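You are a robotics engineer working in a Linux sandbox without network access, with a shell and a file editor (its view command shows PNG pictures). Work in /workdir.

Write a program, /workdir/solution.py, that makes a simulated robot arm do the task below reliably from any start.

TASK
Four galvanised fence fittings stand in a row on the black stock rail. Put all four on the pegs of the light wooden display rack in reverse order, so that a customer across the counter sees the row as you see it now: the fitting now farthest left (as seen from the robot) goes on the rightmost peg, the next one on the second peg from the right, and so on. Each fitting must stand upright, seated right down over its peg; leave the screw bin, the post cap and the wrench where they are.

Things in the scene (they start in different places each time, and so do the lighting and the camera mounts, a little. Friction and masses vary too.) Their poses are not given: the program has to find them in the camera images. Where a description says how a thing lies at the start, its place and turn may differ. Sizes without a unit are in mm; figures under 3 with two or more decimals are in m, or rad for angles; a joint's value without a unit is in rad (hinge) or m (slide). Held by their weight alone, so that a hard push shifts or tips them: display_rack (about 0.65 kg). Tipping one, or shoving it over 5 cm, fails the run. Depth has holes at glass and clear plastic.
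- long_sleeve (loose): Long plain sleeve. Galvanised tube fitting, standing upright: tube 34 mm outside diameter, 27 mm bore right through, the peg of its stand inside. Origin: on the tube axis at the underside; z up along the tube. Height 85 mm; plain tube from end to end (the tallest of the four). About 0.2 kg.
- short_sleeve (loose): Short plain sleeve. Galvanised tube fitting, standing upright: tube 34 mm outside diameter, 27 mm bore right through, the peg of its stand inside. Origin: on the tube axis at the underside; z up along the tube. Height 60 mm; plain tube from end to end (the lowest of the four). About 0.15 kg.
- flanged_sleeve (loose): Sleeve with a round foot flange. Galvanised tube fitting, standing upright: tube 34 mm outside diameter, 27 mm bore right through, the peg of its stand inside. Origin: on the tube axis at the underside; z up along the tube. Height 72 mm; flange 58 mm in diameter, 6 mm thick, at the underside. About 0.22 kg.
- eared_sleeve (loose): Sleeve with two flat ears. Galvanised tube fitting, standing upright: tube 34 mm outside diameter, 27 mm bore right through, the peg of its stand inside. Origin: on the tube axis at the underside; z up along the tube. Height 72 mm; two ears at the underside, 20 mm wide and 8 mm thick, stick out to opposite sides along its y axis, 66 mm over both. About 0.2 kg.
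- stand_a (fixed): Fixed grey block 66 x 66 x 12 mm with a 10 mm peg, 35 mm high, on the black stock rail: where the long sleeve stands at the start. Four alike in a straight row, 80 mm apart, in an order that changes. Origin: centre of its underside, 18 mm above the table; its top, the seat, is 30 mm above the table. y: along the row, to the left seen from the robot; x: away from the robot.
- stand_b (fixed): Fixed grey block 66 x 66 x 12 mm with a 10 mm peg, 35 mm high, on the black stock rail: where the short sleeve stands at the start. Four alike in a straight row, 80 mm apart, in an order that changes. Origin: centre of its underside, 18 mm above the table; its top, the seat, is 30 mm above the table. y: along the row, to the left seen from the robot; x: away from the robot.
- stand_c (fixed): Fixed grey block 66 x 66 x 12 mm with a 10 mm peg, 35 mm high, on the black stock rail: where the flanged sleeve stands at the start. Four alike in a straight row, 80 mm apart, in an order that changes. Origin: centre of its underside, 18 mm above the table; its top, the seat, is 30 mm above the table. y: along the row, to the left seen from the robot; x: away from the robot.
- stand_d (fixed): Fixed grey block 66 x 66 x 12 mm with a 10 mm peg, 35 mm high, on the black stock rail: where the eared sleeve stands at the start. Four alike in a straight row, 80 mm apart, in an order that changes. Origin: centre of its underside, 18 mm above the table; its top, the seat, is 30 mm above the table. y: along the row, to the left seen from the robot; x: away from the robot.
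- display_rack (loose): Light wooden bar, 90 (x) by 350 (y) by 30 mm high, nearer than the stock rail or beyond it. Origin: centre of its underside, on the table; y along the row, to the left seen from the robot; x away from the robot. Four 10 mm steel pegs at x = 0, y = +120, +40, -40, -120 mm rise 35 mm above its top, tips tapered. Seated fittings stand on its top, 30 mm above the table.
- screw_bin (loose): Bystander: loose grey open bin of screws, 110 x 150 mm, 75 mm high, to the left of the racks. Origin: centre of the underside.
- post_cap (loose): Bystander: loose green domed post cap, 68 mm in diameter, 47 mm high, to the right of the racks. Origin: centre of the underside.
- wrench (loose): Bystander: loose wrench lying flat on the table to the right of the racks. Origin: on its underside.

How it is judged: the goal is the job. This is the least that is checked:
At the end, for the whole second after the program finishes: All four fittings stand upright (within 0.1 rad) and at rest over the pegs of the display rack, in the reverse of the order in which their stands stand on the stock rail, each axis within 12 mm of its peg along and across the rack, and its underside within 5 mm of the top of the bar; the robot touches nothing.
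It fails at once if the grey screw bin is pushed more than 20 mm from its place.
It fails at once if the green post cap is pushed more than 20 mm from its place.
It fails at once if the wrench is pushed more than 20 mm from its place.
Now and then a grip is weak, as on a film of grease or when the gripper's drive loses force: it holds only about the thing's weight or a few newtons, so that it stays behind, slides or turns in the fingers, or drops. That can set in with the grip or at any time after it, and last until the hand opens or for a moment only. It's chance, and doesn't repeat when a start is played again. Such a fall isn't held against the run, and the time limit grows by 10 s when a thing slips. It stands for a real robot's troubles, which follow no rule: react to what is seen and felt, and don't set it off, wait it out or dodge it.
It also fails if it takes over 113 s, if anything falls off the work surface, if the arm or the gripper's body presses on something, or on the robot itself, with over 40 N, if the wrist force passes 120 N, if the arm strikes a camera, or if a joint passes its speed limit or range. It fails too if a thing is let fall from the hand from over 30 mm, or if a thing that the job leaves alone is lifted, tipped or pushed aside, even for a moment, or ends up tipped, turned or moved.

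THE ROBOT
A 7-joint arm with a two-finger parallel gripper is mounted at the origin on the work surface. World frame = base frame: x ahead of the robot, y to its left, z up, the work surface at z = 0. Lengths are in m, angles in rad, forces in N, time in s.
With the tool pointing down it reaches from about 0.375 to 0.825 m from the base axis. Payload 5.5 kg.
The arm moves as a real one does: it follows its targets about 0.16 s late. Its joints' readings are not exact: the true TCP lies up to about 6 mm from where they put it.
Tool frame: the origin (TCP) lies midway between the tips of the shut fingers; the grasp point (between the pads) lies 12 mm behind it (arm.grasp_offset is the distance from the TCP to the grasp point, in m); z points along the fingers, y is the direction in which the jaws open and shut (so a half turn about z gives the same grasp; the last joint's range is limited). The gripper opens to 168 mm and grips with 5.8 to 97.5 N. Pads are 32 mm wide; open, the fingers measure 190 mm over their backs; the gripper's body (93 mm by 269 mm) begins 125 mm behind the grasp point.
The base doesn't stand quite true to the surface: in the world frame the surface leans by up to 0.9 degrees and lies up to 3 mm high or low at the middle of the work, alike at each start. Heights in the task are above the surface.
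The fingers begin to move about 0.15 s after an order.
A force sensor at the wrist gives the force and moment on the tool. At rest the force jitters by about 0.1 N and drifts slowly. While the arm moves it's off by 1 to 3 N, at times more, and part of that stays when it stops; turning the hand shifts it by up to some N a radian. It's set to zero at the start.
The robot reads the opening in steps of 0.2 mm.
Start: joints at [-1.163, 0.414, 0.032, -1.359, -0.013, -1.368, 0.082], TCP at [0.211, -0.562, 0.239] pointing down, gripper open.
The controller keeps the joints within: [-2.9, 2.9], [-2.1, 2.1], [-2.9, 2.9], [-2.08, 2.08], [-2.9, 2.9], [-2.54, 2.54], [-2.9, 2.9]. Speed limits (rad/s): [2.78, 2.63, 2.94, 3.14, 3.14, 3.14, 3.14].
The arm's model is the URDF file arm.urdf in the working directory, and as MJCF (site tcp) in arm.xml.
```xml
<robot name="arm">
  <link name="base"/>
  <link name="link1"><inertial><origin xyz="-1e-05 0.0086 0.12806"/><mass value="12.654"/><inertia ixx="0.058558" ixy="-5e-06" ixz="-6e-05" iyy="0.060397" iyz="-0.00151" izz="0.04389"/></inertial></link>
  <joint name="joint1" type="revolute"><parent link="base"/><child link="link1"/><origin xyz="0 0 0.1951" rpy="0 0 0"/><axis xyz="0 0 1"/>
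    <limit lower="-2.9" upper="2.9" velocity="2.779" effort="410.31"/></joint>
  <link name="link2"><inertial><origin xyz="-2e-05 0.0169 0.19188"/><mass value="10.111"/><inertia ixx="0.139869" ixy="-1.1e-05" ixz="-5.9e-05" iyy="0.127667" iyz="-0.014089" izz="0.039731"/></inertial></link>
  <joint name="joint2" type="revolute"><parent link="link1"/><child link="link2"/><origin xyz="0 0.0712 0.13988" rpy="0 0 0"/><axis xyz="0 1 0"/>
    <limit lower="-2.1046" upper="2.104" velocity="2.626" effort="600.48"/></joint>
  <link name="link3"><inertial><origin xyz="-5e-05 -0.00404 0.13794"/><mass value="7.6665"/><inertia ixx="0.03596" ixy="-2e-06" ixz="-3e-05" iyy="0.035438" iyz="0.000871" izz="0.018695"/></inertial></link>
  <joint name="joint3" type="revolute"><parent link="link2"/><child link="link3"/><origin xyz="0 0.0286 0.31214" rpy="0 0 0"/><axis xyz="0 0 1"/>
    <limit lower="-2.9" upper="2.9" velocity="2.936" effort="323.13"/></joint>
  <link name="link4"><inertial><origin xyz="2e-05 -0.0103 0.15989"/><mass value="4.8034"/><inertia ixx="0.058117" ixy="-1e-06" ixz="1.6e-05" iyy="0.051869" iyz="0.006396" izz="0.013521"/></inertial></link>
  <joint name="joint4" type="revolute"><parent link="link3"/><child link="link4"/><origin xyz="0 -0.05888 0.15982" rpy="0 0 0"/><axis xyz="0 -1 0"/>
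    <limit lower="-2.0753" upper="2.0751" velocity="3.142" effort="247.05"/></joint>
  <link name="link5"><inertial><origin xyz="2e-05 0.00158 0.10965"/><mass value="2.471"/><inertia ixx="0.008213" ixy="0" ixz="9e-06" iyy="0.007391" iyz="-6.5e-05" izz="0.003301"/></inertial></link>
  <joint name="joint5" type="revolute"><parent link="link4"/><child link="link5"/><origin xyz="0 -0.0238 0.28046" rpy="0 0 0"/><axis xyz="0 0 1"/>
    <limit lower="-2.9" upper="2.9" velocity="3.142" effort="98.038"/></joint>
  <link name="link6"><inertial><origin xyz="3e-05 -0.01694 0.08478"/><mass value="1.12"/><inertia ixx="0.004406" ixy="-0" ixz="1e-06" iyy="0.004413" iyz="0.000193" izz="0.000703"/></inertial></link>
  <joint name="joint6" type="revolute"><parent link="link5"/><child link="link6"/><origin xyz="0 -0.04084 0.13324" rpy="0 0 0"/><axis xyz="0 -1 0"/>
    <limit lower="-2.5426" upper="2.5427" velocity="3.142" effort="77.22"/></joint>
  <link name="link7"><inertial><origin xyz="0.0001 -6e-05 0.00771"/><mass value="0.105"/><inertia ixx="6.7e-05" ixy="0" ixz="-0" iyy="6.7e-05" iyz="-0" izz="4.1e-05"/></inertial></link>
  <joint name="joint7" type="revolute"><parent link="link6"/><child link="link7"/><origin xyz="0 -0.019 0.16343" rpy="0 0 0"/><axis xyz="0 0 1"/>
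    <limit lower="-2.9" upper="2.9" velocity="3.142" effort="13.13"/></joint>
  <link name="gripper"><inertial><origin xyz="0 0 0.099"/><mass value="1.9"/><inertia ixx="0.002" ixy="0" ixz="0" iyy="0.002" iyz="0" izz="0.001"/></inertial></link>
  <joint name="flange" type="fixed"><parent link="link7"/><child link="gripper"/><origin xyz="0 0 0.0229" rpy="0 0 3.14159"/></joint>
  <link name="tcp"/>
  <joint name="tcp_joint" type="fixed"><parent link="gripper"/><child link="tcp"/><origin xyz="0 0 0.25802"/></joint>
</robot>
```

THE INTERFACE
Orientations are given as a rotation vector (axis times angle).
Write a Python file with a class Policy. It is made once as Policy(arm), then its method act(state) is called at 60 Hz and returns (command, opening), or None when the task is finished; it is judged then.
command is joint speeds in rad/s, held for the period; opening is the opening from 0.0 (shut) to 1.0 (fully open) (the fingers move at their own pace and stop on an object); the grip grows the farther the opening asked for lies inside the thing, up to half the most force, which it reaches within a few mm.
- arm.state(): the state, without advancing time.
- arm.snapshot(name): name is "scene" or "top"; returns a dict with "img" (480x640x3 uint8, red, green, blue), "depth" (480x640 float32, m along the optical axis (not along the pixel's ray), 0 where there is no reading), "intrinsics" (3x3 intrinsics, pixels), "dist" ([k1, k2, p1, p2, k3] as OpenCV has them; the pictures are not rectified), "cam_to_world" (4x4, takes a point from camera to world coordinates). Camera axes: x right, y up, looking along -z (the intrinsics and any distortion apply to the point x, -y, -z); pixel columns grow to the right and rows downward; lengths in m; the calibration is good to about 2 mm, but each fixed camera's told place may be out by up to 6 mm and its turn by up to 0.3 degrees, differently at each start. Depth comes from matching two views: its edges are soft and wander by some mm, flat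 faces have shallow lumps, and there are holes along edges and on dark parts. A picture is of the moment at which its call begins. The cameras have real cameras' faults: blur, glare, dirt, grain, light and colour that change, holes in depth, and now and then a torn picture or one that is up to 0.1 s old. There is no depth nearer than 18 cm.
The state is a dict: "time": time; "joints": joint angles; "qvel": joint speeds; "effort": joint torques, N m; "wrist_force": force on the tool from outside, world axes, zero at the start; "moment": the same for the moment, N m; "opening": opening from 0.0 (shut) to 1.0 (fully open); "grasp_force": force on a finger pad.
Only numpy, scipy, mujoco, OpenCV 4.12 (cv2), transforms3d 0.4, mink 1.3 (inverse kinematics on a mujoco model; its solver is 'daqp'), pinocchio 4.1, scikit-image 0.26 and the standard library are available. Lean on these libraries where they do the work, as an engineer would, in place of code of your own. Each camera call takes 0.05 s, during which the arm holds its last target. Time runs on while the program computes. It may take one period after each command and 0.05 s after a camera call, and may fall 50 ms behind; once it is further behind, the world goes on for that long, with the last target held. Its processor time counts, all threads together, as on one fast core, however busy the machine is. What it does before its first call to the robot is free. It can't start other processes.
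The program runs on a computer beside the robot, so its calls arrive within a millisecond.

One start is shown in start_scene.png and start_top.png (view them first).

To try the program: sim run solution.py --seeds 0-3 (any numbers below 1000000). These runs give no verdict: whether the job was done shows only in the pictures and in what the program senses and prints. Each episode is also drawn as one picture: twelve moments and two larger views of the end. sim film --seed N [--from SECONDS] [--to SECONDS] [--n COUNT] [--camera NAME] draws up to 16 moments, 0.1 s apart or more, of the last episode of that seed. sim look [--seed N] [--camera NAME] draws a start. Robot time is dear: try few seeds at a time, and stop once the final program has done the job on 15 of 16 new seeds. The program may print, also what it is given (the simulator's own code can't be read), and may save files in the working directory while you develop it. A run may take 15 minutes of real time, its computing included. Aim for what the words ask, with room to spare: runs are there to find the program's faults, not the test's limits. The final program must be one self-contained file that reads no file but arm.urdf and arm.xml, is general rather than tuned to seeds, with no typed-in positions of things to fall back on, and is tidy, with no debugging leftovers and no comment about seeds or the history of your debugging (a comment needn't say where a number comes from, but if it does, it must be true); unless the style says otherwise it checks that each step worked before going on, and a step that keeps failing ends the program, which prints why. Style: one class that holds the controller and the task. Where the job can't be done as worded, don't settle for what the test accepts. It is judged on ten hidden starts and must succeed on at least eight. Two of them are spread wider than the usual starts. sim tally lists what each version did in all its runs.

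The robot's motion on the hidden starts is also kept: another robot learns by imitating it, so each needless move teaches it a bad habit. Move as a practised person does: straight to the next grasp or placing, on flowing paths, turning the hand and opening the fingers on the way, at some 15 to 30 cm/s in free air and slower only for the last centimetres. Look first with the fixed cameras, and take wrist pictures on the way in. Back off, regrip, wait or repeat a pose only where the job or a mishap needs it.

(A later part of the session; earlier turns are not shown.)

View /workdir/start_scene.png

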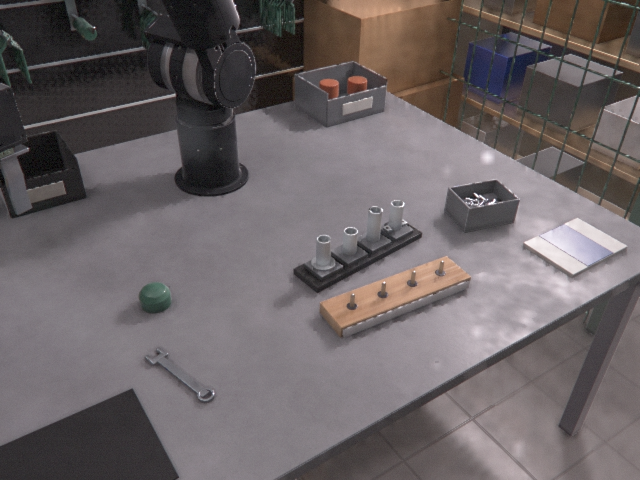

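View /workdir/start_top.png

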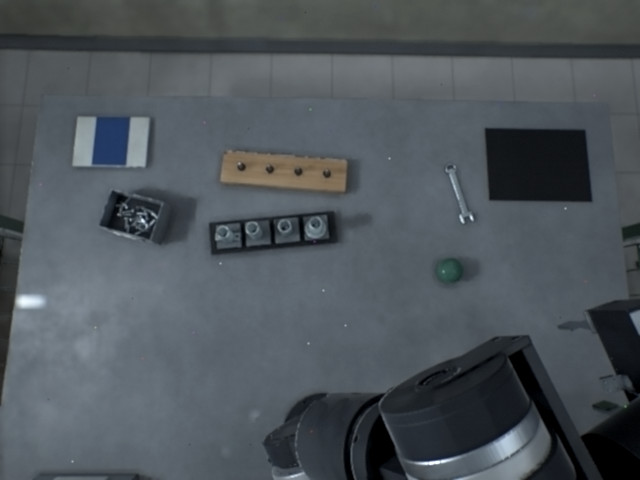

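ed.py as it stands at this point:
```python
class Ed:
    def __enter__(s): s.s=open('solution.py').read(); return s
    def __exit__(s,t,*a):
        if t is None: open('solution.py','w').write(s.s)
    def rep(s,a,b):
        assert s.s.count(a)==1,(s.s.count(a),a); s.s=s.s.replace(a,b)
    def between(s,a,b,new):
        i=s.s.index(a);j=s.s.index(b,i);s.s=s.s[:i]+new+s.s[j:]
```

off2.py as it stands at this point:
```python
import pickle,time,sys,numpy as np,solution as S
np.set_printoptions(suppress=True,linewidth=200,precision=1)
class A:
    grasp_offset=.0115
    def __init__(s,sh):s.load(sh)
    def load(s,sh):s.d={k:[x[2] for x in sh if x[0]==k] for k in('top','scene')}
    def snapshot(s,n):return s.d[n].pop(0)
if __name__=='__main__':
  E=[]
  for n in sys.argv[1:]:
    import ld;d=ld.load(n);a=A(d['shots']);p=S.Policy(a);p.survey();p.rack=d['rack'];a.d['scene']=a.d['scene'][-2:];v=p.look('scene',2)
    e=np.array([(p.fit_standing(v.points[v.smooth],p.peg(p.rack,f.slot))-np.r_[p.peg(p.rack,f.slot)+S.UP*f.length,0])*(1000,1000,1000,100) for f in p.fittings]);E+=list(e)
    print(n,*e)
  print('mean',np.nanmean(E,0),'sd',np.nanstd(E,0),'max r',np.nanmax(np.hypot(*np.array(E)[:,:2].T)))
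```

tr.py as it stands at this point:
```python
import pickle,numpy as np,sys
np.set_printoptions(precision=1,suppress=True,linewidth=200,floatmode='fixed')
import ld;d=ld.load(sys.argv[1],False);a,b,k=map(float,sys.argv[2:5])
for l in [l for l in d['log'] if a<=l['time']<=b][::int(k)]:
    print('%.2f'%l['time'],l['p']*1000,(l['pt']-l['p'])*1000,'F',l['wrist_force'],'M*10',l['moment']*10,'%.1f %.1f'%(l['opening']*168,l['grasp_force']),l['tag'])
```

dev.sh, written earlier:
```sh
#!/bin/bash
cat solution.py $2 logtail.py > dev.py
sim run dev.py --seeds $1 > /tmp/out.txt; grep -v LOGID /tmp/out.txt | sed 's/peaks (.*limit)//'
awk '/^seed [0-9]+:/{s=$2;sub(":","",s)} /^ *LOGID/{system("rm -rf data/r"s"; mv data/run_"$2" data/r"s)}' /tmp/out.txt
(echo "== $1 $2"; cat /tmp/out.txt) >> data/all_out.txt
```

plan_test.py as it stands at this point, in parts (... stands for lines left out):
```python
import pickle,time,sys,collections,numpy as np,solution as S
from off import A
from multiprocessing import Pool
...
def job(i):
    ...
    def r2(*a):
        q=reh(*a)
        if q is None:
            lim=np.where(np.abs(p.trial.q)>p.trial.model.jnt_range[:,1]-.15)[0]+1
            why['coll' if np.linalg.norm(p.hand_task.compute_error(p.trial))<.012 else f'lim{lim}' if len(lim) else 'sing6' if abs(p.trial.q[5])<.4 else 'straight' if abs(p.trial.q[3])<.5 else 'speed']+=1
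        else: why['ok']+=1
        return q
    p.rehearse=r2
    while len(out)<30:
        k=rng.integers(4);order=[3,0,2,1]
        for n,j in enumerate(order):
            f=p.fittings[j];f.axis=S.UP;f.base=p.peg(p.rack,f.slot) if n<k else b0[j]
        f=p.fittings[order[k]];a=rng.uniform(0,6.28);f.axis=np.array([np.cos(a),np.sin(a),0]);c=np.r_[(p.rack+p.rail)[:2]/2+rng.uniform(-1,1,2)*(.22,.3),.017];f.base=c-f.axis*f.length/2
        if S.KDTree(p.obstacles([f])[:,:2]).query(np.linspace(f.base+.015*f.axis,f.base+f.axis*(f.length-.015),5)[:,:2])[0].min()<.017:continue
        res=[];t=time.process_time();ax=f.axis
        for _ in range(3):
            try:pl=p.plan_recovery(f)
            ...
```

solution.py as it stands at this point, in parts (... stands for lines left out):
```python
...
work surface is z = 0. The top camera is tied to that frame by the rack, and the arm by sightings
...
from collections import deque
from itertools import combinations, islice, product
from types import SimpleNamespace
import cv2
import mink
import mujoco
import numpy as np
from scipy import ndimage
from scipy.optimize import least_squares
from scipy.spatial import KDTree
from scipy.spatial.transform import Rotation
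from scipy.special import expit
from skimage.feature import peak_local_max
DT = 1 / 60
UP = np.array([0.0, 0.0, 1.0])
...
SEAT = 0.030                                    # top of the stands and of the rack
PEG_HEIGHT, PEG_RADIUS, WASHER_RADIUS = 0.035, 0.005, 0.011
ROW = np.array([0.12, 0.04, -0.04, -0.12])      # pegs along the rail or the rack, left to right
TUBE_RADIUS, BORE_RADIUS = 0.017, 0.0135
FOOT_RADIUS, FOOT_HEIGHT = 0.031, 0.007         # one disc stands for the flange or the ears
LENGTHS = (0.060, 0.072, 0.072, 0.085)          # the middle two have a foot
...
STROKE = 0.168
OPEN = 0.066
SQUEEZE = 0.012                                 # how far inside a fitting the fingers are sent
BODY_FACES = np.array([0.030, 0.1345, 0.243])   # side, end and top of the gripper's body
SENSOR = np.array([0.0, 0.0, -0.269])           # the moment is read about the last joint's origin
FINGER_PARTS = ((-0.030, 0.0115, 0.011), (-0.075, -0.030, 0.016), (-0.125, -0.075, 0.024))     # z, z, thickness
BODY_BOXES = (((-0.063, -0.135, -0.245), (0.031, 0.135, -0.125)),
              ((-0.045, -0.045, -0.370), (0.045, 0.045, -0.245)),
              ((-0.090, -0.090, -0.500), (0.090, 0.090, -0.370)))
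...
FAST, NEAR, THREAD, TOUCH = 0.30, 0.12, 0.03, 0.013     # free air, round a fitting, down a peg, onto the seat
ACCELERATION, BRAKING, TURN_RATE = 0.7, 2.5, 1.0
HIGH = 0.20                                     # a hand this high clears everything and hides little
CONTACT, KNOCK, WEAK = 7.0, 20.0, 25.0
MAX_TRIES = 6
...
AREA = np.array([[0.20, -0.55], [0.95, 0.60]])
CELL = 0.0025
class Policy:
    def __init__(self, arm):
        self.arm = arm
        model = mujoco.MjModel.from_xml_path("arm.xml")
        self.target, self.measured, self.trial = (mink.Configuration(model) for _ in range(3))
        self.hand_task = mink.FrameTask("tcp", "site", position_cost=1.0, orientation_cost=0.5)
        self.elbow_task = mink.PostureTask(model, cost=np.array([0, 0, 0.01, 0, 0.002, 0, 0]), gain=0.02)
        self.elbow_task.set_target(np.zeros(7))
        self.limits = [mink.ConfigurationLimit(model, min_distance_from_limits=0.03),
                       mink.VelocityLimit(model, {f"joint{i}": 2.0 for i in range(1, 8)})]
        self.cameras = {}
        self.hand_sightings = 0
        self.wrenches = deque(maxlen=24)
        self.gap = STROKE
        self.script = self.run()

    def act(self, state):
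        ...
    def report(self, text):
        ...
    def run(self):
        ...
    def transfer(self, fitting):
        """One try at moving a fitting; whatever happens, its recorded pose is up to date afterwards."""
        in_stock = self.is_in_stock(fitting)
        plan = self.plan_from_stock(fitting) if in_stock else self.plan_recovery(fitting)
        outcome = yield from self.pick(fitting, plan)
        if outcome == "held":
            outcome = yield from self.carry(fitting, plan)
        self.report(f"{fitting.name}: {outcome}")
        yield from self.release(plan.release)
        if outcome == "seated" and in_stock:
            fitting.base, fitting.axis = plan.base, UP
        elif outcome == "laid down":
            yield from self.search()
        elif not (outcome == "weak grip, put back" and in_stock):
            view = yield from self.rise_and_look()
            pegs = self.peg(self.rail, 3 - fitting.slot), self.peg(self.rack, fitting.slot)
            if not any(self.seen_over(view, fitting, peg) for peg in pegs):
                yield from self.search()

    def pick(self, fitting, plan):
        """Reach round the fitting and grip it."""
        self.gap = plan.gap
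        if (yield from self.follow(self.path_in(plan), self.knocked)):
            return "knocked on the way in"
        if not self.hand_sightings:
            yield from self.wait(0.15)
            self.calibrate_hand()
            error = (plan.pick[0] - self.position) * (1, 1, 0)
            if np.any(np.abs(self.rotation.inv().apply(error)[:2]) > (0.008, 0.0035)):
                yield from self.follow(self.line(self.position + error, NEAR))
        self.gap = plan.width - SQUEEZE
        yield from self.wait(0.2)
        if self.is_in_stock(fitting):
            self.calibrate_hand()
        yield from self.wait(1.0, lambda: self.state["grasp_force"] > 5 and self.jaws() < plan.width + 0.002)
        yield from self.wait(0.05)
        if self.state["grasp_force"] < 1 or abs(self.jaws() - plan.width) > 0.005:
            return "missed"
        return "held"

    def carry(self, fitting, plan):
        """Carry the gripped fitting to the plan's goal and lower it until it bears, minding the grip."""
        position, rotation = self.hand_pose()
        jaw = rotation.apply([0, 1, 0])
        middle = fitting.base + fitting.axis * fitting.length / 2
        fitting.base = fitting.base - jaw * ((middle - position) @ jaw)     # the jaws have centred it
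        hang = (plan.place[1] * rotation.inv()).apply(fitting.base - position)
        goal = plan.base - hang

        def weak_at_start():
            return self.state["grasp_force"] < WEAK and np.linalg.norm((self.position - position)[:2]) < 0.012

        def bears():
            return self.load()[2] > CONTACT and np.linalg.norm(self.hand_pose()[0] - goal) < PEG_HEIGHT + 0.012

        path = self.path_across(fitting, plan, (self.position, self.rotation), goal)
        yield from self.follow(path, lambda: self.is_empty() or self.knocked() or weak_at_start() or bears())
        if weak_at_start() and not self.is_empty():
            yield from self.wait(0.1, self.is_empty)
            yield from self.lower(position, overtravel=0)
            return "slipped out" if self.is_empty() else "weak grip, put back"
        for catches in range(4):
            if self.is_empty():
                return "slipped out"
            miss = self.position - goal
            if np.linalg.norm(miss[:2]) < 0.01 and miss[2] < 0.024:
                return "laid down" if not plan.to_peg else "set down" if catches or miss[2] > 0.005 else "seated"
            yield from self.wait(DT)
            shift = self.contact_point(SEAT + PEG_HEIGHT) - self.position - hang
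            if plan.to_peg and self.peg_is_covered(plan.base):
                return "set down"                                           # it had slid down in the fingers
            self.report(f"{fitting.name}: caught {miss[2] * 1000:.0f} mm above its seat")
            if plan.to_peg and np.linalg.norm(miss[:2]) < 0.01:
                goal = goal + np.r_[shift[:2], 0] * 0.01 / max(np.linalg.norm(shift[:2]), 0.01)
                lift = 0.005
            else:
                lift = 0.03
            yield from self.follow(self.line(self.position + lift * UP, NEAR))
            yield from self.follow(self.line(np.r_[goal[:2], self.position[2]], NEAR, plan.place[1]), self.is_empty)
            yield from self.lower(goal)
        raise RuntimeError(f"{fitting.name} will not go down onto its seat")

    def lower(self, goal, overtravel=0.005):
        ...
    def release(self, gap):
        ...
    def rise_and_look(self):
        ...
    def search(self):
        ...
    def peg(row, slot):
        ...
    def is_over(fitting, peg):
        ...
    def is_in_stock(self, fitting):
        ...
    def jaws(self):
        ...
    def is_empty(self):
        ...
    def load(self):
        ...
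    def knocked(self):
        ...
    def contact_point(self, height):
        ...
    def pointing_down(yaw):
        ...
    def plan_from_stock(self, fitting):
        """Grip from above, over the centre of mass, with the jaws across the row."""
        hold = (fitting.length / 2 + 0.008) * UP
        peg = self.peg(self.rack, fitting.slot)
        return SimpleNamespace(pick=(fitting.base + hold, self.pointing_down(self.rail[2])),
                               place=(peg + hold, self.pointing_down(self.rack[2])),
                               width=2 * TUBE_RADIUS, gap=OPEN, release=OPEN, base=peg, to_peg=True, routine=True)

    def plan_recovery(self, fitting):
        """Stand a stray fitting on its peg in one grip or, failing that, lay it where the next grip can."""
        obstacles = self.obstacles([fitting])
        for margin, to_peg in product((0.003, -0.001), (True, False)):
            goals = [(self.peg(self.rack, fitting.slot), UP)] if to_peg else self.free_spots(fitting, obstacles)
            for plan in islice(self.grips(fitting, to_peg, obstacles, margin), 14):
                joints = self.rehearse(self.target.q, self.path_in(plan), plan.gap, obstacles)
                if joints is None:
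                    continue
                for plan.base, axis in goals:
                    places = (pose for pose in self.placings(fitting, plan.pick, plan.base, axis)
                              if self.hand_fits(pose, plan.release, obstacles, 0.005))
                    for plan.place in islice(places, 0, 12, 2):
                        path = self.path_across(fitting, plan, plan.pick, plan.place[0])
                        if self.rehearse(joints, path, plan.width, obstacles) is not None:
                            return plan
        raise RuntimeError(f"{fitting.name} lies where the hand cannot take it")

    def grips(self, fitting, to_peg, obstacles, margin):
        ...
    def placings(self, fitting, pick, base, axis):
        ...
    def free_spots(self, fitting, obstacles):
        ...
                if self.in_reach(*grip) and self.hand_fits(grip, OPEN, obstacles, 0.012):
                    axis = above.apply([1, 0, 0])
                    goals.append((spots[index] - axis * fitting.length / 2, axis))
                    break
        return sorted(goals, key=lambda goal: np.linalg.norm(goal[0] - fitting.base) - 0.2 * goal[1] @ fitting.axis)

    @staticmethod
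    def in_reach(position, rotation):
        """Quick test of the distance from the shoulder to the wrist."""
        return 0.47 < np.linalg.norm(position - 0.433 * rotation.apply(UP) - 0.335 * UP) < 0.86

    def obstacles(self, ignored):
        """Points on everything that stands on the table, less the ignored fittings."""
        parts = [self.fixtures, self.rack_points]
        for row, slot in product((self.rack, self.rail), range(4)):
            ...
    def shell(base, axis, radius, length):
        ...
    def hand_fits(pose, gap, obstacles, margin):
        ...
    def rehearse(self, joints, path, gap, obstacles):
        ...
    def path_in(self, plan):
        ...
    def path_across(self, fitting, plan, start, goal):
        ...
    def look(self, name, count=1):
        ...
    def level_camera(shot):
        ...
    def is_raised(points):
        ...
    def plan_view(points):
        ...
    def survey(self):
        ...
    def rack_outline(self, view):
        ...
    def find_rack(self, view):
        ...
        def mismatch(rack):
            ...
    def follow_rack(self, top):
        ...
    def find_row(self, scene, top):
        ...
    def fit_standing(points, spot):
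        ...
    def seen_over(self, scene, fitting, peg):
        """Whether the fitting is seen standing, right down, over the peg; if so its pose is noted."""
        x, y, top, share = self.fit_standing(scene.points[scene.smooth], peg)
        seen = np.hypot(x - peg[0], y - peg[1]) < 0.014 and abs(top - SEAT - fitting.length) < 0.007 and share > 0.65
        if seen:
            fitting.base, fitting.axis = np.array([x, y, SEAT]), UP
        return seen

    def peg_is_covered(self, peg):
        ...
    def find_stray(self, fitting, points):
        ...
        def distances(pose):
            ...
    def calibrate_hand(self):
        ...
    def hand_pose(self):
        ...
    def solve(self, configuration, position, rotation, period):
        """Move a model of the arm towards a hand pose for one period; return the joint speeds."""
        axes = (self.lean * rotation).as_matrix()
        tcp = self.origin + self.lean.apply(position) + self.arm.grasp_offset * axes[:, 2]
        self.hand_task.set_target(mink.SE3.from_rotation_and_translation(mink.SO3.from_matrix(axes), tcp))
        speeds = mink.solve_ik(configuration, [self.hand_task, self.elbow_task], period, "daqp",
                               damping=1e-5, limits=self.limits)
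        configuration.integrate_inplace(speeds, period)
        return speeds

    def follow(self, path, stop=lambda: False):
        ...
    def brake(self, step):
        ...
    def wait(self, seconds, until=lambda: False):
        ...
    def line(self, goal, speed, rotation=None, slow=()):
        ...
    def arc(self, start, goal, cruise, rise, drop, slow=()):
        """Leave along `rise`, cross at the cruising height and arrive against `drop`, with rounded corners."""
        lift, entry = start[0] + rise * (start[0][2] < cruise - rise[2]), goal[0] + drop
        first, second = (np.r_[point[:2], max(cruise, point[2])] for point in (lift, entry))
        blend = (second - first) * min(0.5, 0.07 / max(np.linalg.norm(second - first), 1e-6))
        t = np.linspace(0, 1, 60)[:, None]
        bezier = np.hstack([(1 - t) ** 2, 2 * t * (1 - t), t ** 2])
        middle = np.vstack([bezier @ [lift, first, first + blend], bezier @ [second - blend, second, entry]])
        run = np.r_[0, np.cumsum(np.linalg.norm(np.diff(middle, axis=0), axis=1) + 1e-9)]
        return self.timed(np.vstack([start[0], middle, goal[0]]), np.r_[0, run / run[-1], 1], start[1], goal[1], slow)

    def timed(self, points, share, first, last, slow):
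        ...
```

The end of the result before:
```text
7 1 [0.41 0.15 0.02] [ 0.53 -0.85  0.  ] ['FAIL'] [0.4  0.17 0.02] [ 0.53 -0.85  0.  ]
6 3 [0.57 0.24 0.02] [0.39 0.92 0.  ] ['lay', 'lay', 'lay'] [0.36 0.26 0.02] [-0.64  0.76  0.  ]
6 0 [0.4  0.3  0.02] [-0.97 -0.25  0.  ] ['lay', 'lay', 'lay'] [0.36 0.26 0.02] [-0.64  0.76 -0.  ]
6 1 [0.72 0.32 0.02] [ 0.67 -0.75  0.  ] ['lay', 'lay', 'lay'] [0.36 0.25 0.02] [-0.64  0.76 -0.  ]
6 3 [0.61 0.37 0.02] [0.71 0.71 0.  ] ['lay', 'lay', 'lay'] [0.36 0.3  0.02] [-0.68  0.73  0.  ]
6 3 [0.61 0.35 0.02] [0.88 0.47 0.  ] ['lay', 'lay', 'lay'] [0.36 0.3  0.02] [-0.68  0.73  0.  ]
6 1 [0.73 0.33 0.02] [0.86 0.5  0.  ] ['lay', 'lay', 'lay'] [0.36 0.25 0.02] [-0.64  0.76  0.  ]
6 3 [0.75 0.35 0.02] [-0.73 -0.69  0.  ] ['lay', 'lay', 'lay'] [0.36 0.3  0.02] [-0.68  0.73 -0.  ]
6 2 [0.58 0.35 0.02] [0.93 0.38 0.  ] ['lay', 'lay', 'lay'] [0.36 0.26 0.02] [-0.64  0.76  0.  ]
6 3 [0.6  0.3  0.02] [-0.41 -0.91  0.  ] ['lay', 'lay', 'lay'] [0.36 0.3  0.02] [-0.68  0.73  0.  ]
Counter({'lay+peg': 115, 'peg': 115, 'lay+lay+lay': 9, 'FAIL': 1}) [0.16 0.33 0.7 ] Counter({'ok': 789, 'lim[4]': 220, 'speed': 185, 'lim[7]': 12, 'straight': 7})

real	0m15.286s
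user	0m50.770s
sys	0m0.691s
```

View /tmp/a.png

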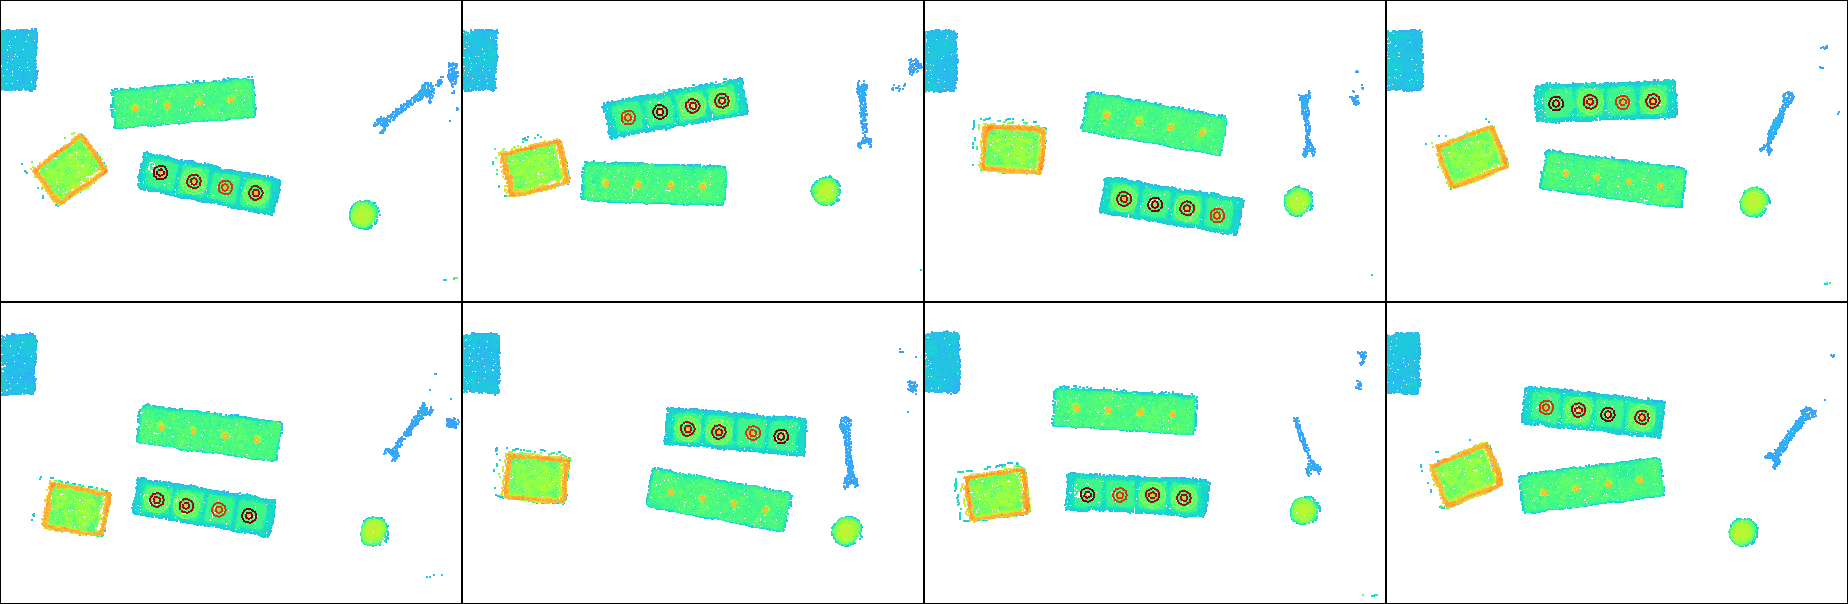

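```bash
cd /workdir; python - <<'E'
from ed import Ed
with Ed() as e:
    e.rep("orientation_cost=0.5","orientation_cost=0.06")
    e.rep("[0, 0, 0.01, 0, 0.002, 0, 0]","[0, 0, 0.006, 0, 0.001, 0, 0]")
    e.rep("damping=1e-5","damping=3e-6")
    e.rep("min_distance_from_limits=0.03","min_distance_from_limits=0.02")
    e.rep('''        middle = np.vstack([bezier @ [lift, first, first + blend], bezier @ [second - blend, second, entry]])
''','''        middle = np.vstack([bezier @ [lift, first, first + blend], np.linspace(first + blend, second - blend, 400),
                            bezier @ [second - blend, second, entry]])
        # Bow the crossing outwards as far as it takes to keep away from the robot's own base.
        radius = np.hypot(*middle[:, :2].T)
        covered = np.hypot(*(middle - first)[:, :2].T)
        bow = np.interp(covered, covered[[0, -1]], radius[[0, -1]]) - radius
        need = np.max((min(radius[0], radius[-1], 0.46) - 0.01 - radius) / np.maximum(bow, 1e-6))
        middle[:, :2] *= (1 + max(need, 0) * bow / radius)[:, None]
''')
    e.rep('''    def in_reach(position, rotation):
        """Quick test of the distance from the shoulder to the wrist."""
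        return 0.47 < ''','''    def in_reach(position, rotation, slack=0.0):
        """Quick test of the distance from the shoulder to the wrist; a slight lean of the hand makes up the slack."""
        return 0.47 - slack < ''')
    e.rep('''        plan = self.plan_from_stock(fitting) if in_stock else self.plan_recovery(fitting)
''','''        plan = self.plan_from_stock(fitting)
        if not (in_stock and self.in_reach(*plan.pick, slack=0.022) and self.in_reach(*plan.place, slack=0.022)):
            plan = self.plan_any_grip(fitting)
''')
    e.rep("def plan_recovery","def plan_any_grip")
    e.rep('"""Stand a stray fitting on its peg in one grip or, failing that, lay it where the next grip can."""','"""Stand a stray or awkward fitting on its peg in one grip, or else lay it where the next grip can."""')
    e.between("        jaw = rotation.apply([0, 1, 0])\n        middle","        goal = plan.base - hang",'''        offset, axis = rotation.inv().apply([fitting.base - position, fitting.axis])
        offset[1] = -round(axis[1]) * fitting.length / 2                    # the jaws have centred it
        hang = plan.place[1].apply(offset)
''')
E
sed -i 's/plan_recovery/plan_any_grip/' plan_test.py
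export OMP_NUM_THREADS=1 OPENBLAS_NUM_THREADS=1; python plan_test.py | tail -12; ./dev.sh 5 t_block.py; ./dev.sh 6-7 t_drop.py
```

```text
7 1 [0.41 0.15 0.02] [ 0.53 -0.85  0.  ] ['FAIL'] [0.4  0.17 0.02] [ 0.53 -0.85  0.  ]
Counter({'lay+peg': 124, 'peg': 115, 'FAIL': 1}) [0.16 0.31 0.72] Counter({'ok': 775, 'speed': 199, 'lim[4]': 104, 'lim[7]': 15, 'straight': 9})
seed 5: ran (34.92 s, 0.27 s of it while the program computed)
  : {'wrist_N': 44.46, 'joint_speed': 0.28}
  printed:
    offset [0.013 0.005 0.   ]
      7.9 s  fitting 4: seated
    offset [-0.009  0.01   0.   ]
    contact [ 0.007 -0.012 -0.044] [-2.2  5.4 31.   1.3  0.5  0. ]
     12.8 s  fitting 1: caught 33 mm above its seat
     15.4 s  fitting 1: set down
    offset [-0.007 -0.012  0.   ]
    contact [ 0.004  0.015 -0.038] [-1.1 -4.5 23.  -1.   0.2 -0. ]
     21.1 s  fitting 3: caught 34 mm above its seat
     23.7 s  fitting 3: set down
    offset [ 0.014 -0.003  0.   ]
    contact [-0.021 -0.002 -0.043] [-0.1  0.  23.4 -0.   0.5  0. ]
     29.3 s  fitting 2: caught 33 mm above its seat
     31.9 s  fitting 2: set down
     33.5 s  all four fittings stand on the display rack
    hand [-3.2 -0.  -1.5] [-0.1 -0.2 -0.9] [-0.3 -1.4  0.3] [ 0.8  0.2 -0.2] [-0.5 -0.4  0.8]
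seed 5 drawn, picture: /workdir/pics/film_19_5.png
1 run
seed 6: ran (87.01 s, 1.02 s of it while the program computed)
  : {'wrist_N': 32.21, 'joint_speed': 0.42}
  printed:
      8.4 s  fitting 4: seated
    DROP 12.3 0.085 [0.576 0.079 0.171]
     12.7 s  fitting 1: slipped out
     16.8 s  fitting 1: found at [0.583 0.031 0.017], axis [-0.76 -0.65 -0.02]
     26.2 s  fitting 1: laid down
     30.4 s  fitting 1: found at [ 0.583 -0.108  0.017], axis [-0.27 -0.96 -0.03]
     40.3 s  fitting 1: set down
    DROP 47.1 0.072 [0.515 0.055 0.147]
     47.4 s  fitting 3: slipped out
     51.8 s  the rack has shifted by [-0.001  0.003  0.011]
     51.8 s  fitting 3: found at [0.582 0.098 0.016], axis [-0.96 -0.1   0.27]
     62.1 s  fitting 3: seated
    DROP 70.4 0.06 [0.624 0.073 0.141]
     70.7 s  fitting 2: slipped out
     75.3 s  the rack has shifted by [ 0.001 -0.003 -0.005]
     75.3 s  fitting 2: found at [0.568 0.105 0.001], axis [0. 0. 1.]
     84.0 s  fitting 2: seated
     85.6 s  all four fittings stand on the display rack
    hand [-4.5  2.4 -1.9] [-1.1 -0.4  1.1] [-0.1 -1.6 -0.3] [ 0.  -0.4  1.2] [ 0.6 -1.4  0.5]
seed 7: ran (103.86 s, 1.48 s of it while the program computed)
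  : {'wrist_N': 37.75, 'joint_speed': 0.59}
  printed:
      8.9 s  fitting 4: seated
     12.1 s  fitting 1: weak grip, put back
    DROP 15.6 0.06 [0.59  0.075 0.171]
     16.0 s  fitting 1: slipped out
     19.8 s  fitting 1: found at [0.559 0.012 0.016], axis [ 0.86 -0.51  0.03]
     29.6 s  fitting 1: seated
    DROP 35.0 0.085 [0.546 0.099 0.153]
     35.3 s  fitting 3: slipped out
     39.7 s  fitting 3: found at [0.521 0.065 0.048], axis [-0.98  0.22 -0.01]
     49.0 s  fitting 3: laid down
     53.8 s  fitting 3: found at [0.374 0.232 0.018], axis [-0.63  0.77 -0.  ]
     61.2 s  fitting 3: weak grip, put back
     67.8 s  fitting 3: found at [0.372 0.231 0.018], axis [-0.63  0.78 -0.01]
     79.3 s  fitting 3: seated
    DROP 87.4 0.072 [0.517 0.054 0.141]
     87.7 s  fitting 2: slipped out
     92.0 s  fitting 2: found at [0.494 0.05  0.044], axis [-0.24 -0.63  0.74]
    100.9 s  fitting 2: seated
    102.5 s  all four fittings stand on the display rack
    hand [-3.5  1.1  1. ] [-0.1 -0.1  0.1] [ 1.2 -1.4  0.2] [ 0.1 -0.8 -0.6] [-0.  -1.2 -1.7] [ 0.3  0.1 -1.3]
seed 6 drawn, picture: /workdir/pics/film_21_6.png
seed 7 drawn, picture: /workdir/pics/film_21_7.png
2 run
```

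View /workdir/pics/film_21_7.png

View /workdir/pics/film_21_6.png

```bash
cd /workdir; python off2.py 5 6 7; sim film --seed 7 --from 15.7 --to 16.8 --n 12;  sim film --seed 6 --from 12.4 --to 13.5 --n 12; python tr.py 7 11.1 13.6 4
```

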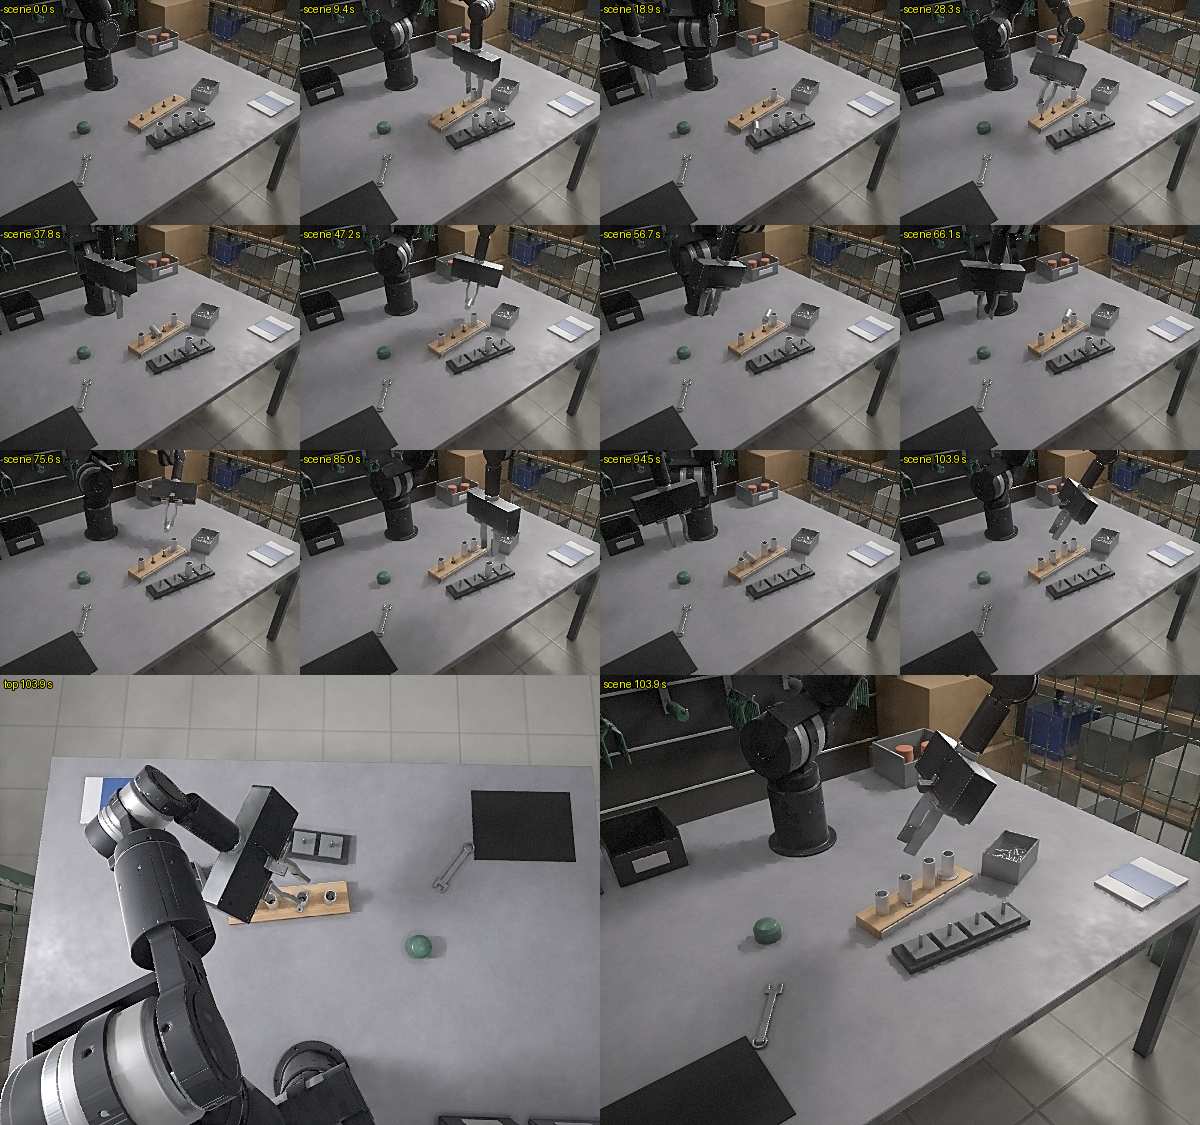

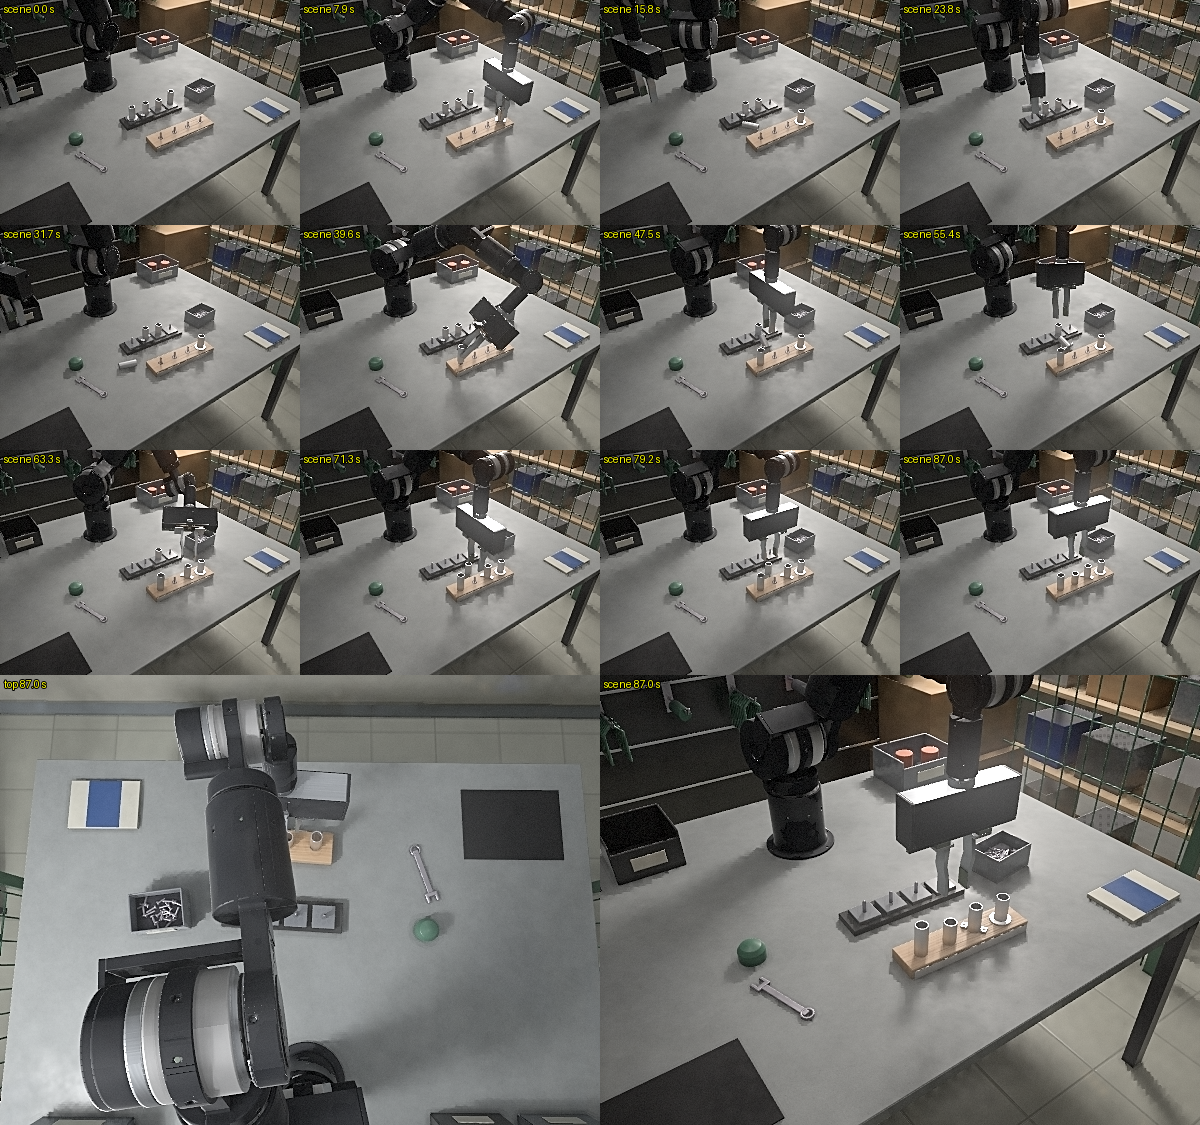

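```text
5 [-3.3  0.8 -3.  87.1] [ 3.  -3.5  0.1 87.2] [-1.6 -1.3 -1.5 83.4] [13.8  1.2 -0.  88.3]
6 [ 0.6  1.4 -1.2 89.9] [ 1.8  1.8 -0.1 86.7] [-3.8  0.3 -2.3 92.4] [ 1.4 -0.  -2.4 88.1]
7 [-2.4  1.8  1.1 89.4] [ 1.5  0.9 -1.5 85.5] [ 0.8  2.7  0.  89.8] [-2.3 -5.1  0.4 87.7]
mean [ 0.8  0.1 -0.9 88. ] sd [4.5 2.2 1.2 2.2] max r 13.833621984942567
picture: /workdir/pics/part_0_7.png
picture: /workdir/pics/part_1_6.png
11.11 [687.5 202.3  76.8] [ 0.2 -1.3 -8.8] F [ 0.1 -0.4 -2.0] M*10 [ 0.1 -0.2  0.0] 66.0 0.0 transfer/pick/follow
11.18 [687.4 202.0  72.4] [ 0.3 -1.0 -4.4] F [-0.0 -0.4 -1.0] M*10 [ 0.0 -0.2 -0.0] 66.0 0.0 transfer/pick/wait/follow
11.24 [687.5 201.9  70.2] [ 0.1 -0.9 -2.2] F [-0.0 -0.8 -0.7] M*10 [ 0.1 -0.2  0.0] 66.0 0.0 transfer/pick/wait/follow
11.31 [687.9 201.9  69.6] [-0.2 -1.0 -1.6] F [ 0.2 -0.9 -0.3] M*10 [ 0.1 -0.3 -0.0] 65.2 0.0 transfer/pick/wait/follow
11.43 [688.8 201.6  69.6] [-0.7 -1.1 -1.5] F [ 0.3 -0.9 -0.1] M*10 [ 0.0 -0.2  0.0] 45.7 0.0 transfer/pick/wait/follow
11.49 [688.9 201.7  69.6] [-0.8 -1.2 -1.5] F [-1.1 -1.6  2.3] M*10 [-1.2  2.7 -0.1] 33.8 48.9 transfer/pick/wait/follow
11.56 [688.9 201.7  69.6] [-0.8 -1.2 -1.5] F [ 0.2 -0.7  2.8] M*10 [ 0.5 -0.1  0.1] 33.8 48.7 transfer/carry/follow
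11.62 [688.9 201.7  69.6] [-0.8 -1.1 -0.9] F [-0.1 -0.4  7.9] M*10 [ 1.2  0.9 -0.1] 33.8 48.7 transfer/carry/follow
11.69 [688.8 201.6  69.4] [-0.7 -1.1  0.3] F [ 0.3 -0.9  1.3] M*10 [-0.0  0.1  0.0] 32.5 15.6 transfer/carry/wait/follow
11.76 [688.8 201.6  69.3] [-0.7 -1.1  0.4] F [ 0.8 -0.9  0.6] M*10 [-0.1 -1.8 -0.0] 32.7 5.5 transfer/carry/wait/follow
11.82 [688.8 201.6  69.3] [-0.6 -1.0  0.4] F [ 0.5 -0.6 -0.4] M*10 [ 0.9 -0.8  0.0] 32.7 5.2 transfer/carry/lower/follow
11.89 [688.8 201.1  69.4] [-0.5 -0.2  0.3] F [ 0.0 -0.3 -0.8] M*10 [ 0.7 -0.2 -0.1] 32.7 5.2 transfer/carry/lower/follow
11.96 [688.9 200.6  69.4] [-0.3  0.7  0.2] F [ 0.2 -0.5 -0.7] M*10 [ 0.3 -0.3 -0.0] 32.7 5.2 transfer/carry/lower/follow
12.03 [689.0 200.2  69.4] [-0.1  1.4  0.2] F [ 0.3 -0.3  0.4] M*10 [ 1.1 -0.1 -0.0] 32.7 5.2 transfer/carry/lower/follow
12.09 [688.9 200.0  69.1] [-0.1  1.7  0.5] F [ 0.2 -0.5  0.3] M*10 [ 0.7 -0.5  0.1] 32.7 5.2 transfer/release/wait/follow
12.16 [689.0 199.9  69.2] [-0.2  1.8  0.4] F [ 0.2 -0.6 -0.6] M*10 [0.5 0.0 0.0] 32.7 5.2 transfer/release/wait/follow
12.22 [689.3 199.9  69.3] [-0.4  1.8  0.3] F [ 0.2 -0.7 -0.7] M*10 [ 0.1  0.1 -0.0] 32.7 5.2 transfer/release/wait/follow
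12.29 [689.6 199.9  69.5] [-0.7  1.8  0.2] F [ 0.5 -0.9 -0.1] M*10 [ 0.0 -0.4  0.0] 37.4 0.0 transfer/pick/follow
12.36 [689.6 200.0  69.7] [-0.8  1.6  0.7] F [ 0.3 -0.8 -0.1] M*10 [ 0.1 -0.4 -0.1] 49.5 0.0 transfer/pick/follow
12.43 [689.6 200.0  69.9] [-0.7  1.6  2.4] F [ 0.2 -0.8 -0.3] M*10 [ 0.1 -0.2 -0.1] 61.2 0.0 transfer/pick/follow
12.49 [689.4 200.0  70.2] [-0.5  1.6  5.6] F [ 0.1 -0.8 -0.2] M*10 [-0.1 -0.4 -0.1] 64.8 0.0 transfer/pick/follow
12.56 [688.9 200.1  70.8] [ 0.0  1.5 10.0] F [ 0.1 -0.7 -0.5] M*10 [ 0.0 -0.4  0.0] 65.7 0.0 transfer/pick/follow
12.62 [688.2 200.4  72.2] [ 0.7  1.3 15.2] F [ 0.4 -0.0 -1.1] M*10 [ 0.1 -0.3 -0.0] 66.0 0.0 transfer/pick/follow
12.69 [687.7 200.6  75.9] [ 1.1  1.1 19.8] F [-0.3 -0.3 -1.3] M*10 [ 0.3 -0.2 -0.0] 66.0 0.0 transfer/pick/follow
12.76 [687.9 200.9  82.2] [ 1.0  0.8 23.2] F [ 0.1 -0.6 -1.2] M*10 [ 0.1 -0.3 -0.1] 66.0 0.0 transfer/pick/follow
12.82 [688.3 201.2  90.8] [ 0.5  0.5 25.8] F [ 0.2 -0.2 -0.7] M*10 [ 0.1 -0.3 -0.1] 66.0 0.0 transfer/pick/follow
12.89 [688.8 201.4 101.0] [-0.0  0.2 27.6] F [-0.6 -0.5 -0.2] M*10 [ 0.1 -0.4 -0.1] 66.0 0.0 transfer/pick/follow
12.96 [689.2 201.5 112.4] [-0.5  0.1 27.1] F [-0.4 -0.1  0.1] M*10 [ 0.1 -0.1  0.0] 66.0 0.0 transfer/pick/follow
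13.03 [689.7 201.6 124.2] [-1.0 -0.1 23.3] F [ 0.6 -0.4  0.7] M*10 [ 0.2 -0.1 -0.1] 66.0 0.0 transfer/pick/follow
13.09 [690.1 201.7 135.4] [-1.8 -0.4 16.3] F [-0.0 -0.8  1.2] M*10 [ 0.1 -0.1  0.1] 66.0 0.0 transfer/pick/follow
13.16 [690.4 201.8 144.6] [-2.4 -0.6  5.5] F [-0.1 -0.6  1.4] M*10 [ 0.1 -0.3 -0.1] 66.0 0.0 transfer/pick/follow
13.22 [690.6 201.8 150.2] [-2.8 -0.8 -7.0] F [-0.1 -0.7  1.9] M*10 [ 0.0 -0.3 -0.2] 66.0 0.0 transfer/pick/follow
13.29 [690.5 201.8 151.3] [ -2.8  -0.8 -17.8] F [ 1.1 -0.6  1.0] M*10 [ 0.3 -1.1 -0.1] 66.0 0.0 transfer/pick/follow
13.36 [689.7 201.5 149.3] [ -2.0  -0.5 -28.1] F [-0.5 -1.2  2.0] M*10 [-0.2  0.8 -0.0] 66.0 0.0 transfer/pick/follow
13.43 [690.1 201.7 142.5] [ -2.4  -0.7 -33.6] F [ 0.1 -0.8  1.7] M*10 [ 0.2 -0.6  0.0] 66.0 0.0 transfer/pick/follow
13.49 [689.4 201.6 131.2] [ -1.8  -0.6 -32.5] F [ 0.7 -1.2  0.6] M*10 [-0.0 -0.5 -0.2] 66.0 0.0 transfer/pick/follow
13.56 [688.0 201.3 118.2] [ -0.3  -0.4 -27.9] F [-0.1 -1.5 -1.3] M*10 [-0.0  0.1 -0.1] 66.0 0.0 transfer/pick/follow
```

View /workdir/pics/part_0_7.png

```bash
cd /workdir; python - <<'E'
from ed import Ed
with Ed() as e:
    e.rep('''        if (yield from self.follow(self.path_in(plan), self.knocked)):
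''','''        if np.linalg.norm(plan.pick[0] - self.position) < 0.015:
            yield from self.wait(0.5, lambda: self.jaws() > plan.gap - 0.008)
        elif (yield from self.follow(self.path_in(plan), self.knocked)):
''')
    e.rep("y - peg[1]) < 0.014","y - peg[1]) < 0.015")
E
./dev.sh 10-15; python off2.py 10 11 12 13 14 15
```

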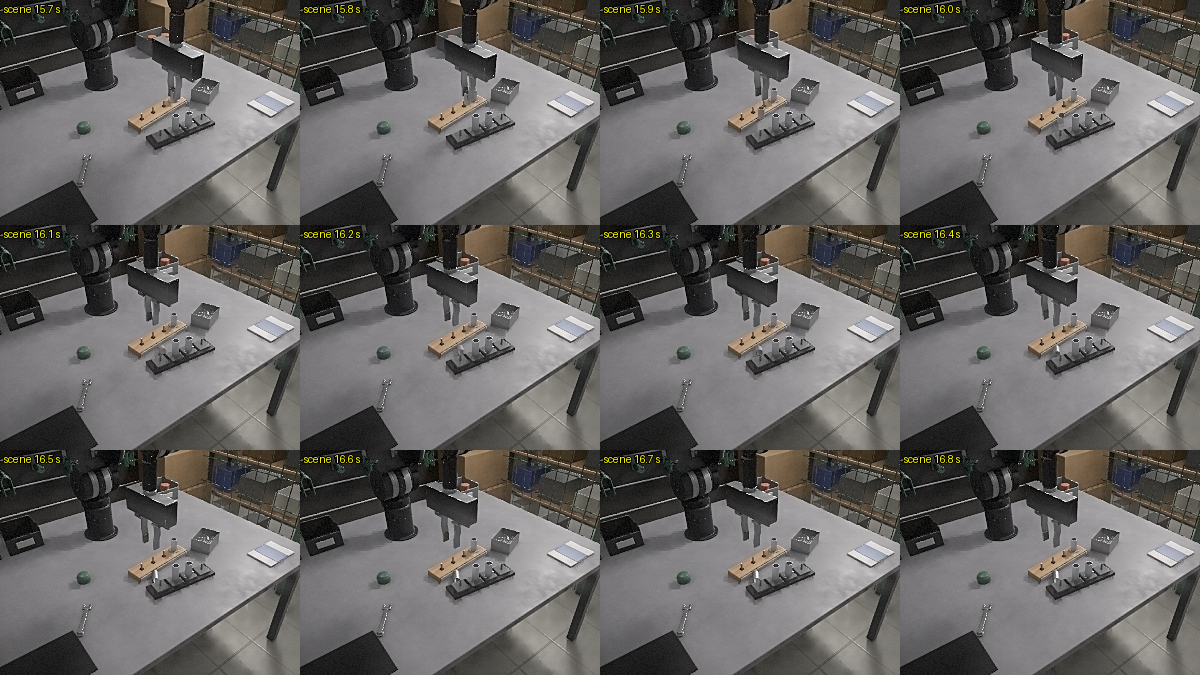

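```text
seed 10: ran (27.87 s, 0.26 s of it while the program computed)
  : {'wrist_N': 26.71, 'joint_speed': 0.35}
  printed:
      7.6 s  fitting 4: seated
     13.6 s  fitting 1: seated
     19.4 s  fitting 3: seated
     25.1 s  fitting 2: seated
     26.5 s  all four fittings stand on the display rack
    hand [-0.1  1.7  0.1] [ 0.1 -0.3  0.4] [-0.7  0.2  1.5] [0.3 0.3 0.5] [ 0.4  0.9 -0.4]
seed 11: ran (29.48 s, 0.25 s of it while the program computed)
  : {'wrist_N': 23.65, 'joint_speed': 0.35}
  printed:
      8.0 s  fitting 4: seated
     14.1 s  fitting 1: seated
     17.2 s  fitting 3: weak grip, put back
     21.1 s  fitting 3: seated
     26.8 s  fitting 2: seated
     28.1 s  all four fittings stand on the display rack
    hand [-7.1 -0.8  0.9] [ 0.2 -0.9 -0.3] [-1.  -0.6 -0.6] [0.3 0.3 1. ] [ 0.7 -0.  -0.3] [ 0.6  0.3 -0.3]
seed 12: ran (29.18 s, 0.25 s of it while the program computed)
  : {'wrist_N': 44.46, 'joint_speed': 0.28}
  printed:
      8.2 s  fitting 4: seated
     14.4 s  fitting 1: seated
     20.4 s  fitting 3: seated
     26.4 s  fitting 2: seated
     27.8 s  all four fittings stand on the display rack
    hand [-0.2  2.  -5.9] [-0.5 -1.  -0.5] [-1.1  0.2  0.6] [-0.4 -0.7 -0.2] [ 0.1 -0.1  1.6]
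seed 13: ran (30.29 s, 0.26 s of it while the program computed)
  : {'wrist_N': 48.83, 'joint_speed': 0.29}
  printed:
      8.3 s  fitting 4: seated
     14.5 s  fitting 1: seated
     17.7 s  fitting 3: weak grip, put back
     21.6 s  fitting 3: seated
     27.5 s  fitting 2: seated
     28.9 s  all four fittings stand on the display rack
    hand [-2.6  2.2 -1. ] [ 0.  -0.1 -0.7] [2.3 0.1 0.1] [ 1.1 -0.6 -0. ] [ 0.4 -0.3 -0.4] [-0.4  0.5 -0.8]
seed 14: ran (29.54 s, 0.24 s of it while the program computed)
  : {'wrist_N': 41.73, 'joint_speed': 0.29}
  printed:
      8.5 s  fitting 4: seated
     14.9 s  fitting 1: seated
     20.9 s  fitting 3: seated
     26.8 s  fitting 2: seated
     28.1 s  all four fittings stand on the display rack
    hand [-3.4  4.2  1.3] [-0.6  0.   0.4] [-1.3 -1.6 -0.9] [-0.5  0.1 -0.1] [-1.1  0.6  0.4]
seed 15: ran (28.72 s, 0.27 s of it while the program computed)
  : {'wrist_N': 23.43, 'joint_speed': 0.34}
  printed:
      7.8 s  fitting 4: seated
     14.2 s  fitting 1: seated
     20.1 s  fitting 3: seated
     26.0 s  fitting 2: seated
     27.3 s  all four fittings stand on the display rack
    hand [-2.4  3.  -2.7] [-0.1 -0.3 -0.6] [0.5 0.2 1.9] [ 1.7 -1.4  0.3] [-0.2  0.6 -0.9]
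seed 10 drawn, picture: /workdir/pics/film_27_10.png
seed 11 drawn, picture: /workdir/pics/film_27_11.png
seed 12 drawn, picture: /workdir/pics/film_27_12.png
seed 13 drawn, picture: /workdir/pics/film_27_13.png
seed 14 drawn, picture: /workdir/pics/film_27_14.png
seed 15 drawn, picture: /workdir/pics/film_27_15.png
6 run
10 [ 0.5  0.8 -1.1 89.4] [-0.3 -1.  -0.1 86.9] [ 1.7 -1.  -1.6 82.4] [-1.3 -3.2 -2.7 88.7]
11 [-1.3  1.7 -0.9 85.9] [-1.1 -1.8 -2.  91.2] [-1.4 -0.7  0.4 87.2] [ 0.1 -0.1  0.3 85.1]
12 [-1.3  1.4 -3.1 89.8] [-0.1  1.5  0.9 79.7] [ 4.2  0.7 -2.2 87.4] [ 0.3 -4.6 -1.5 82. ]
13 [ 0.9  3.2 -0.1 77. ] [-2.9 -2.  -0.7 84.4] [-1.5 -2.5 -3.4 80.1] [-2.  -4.  -5.2 82.4]
14 [-3.8 -2.  -2.5 88.1] [-1.2 -0.5  0.2 84.8] [-3.2 -2.7 -0.2 82.3] [-1.6 -2.1  0.9 89.6]
15 [ 0.1 -2.2 -0.9 94.9] [-0.  -2.7 -1.  89. ] [-0.8 -0.4 -0.2 93.3] [ 2.2 -0.9 -0.9 90. ]
mean [-0.6 -1.1 -1.2 86.3] sd [1.7 1.9 1.5 4.3] max r 4.6278246423501725
```

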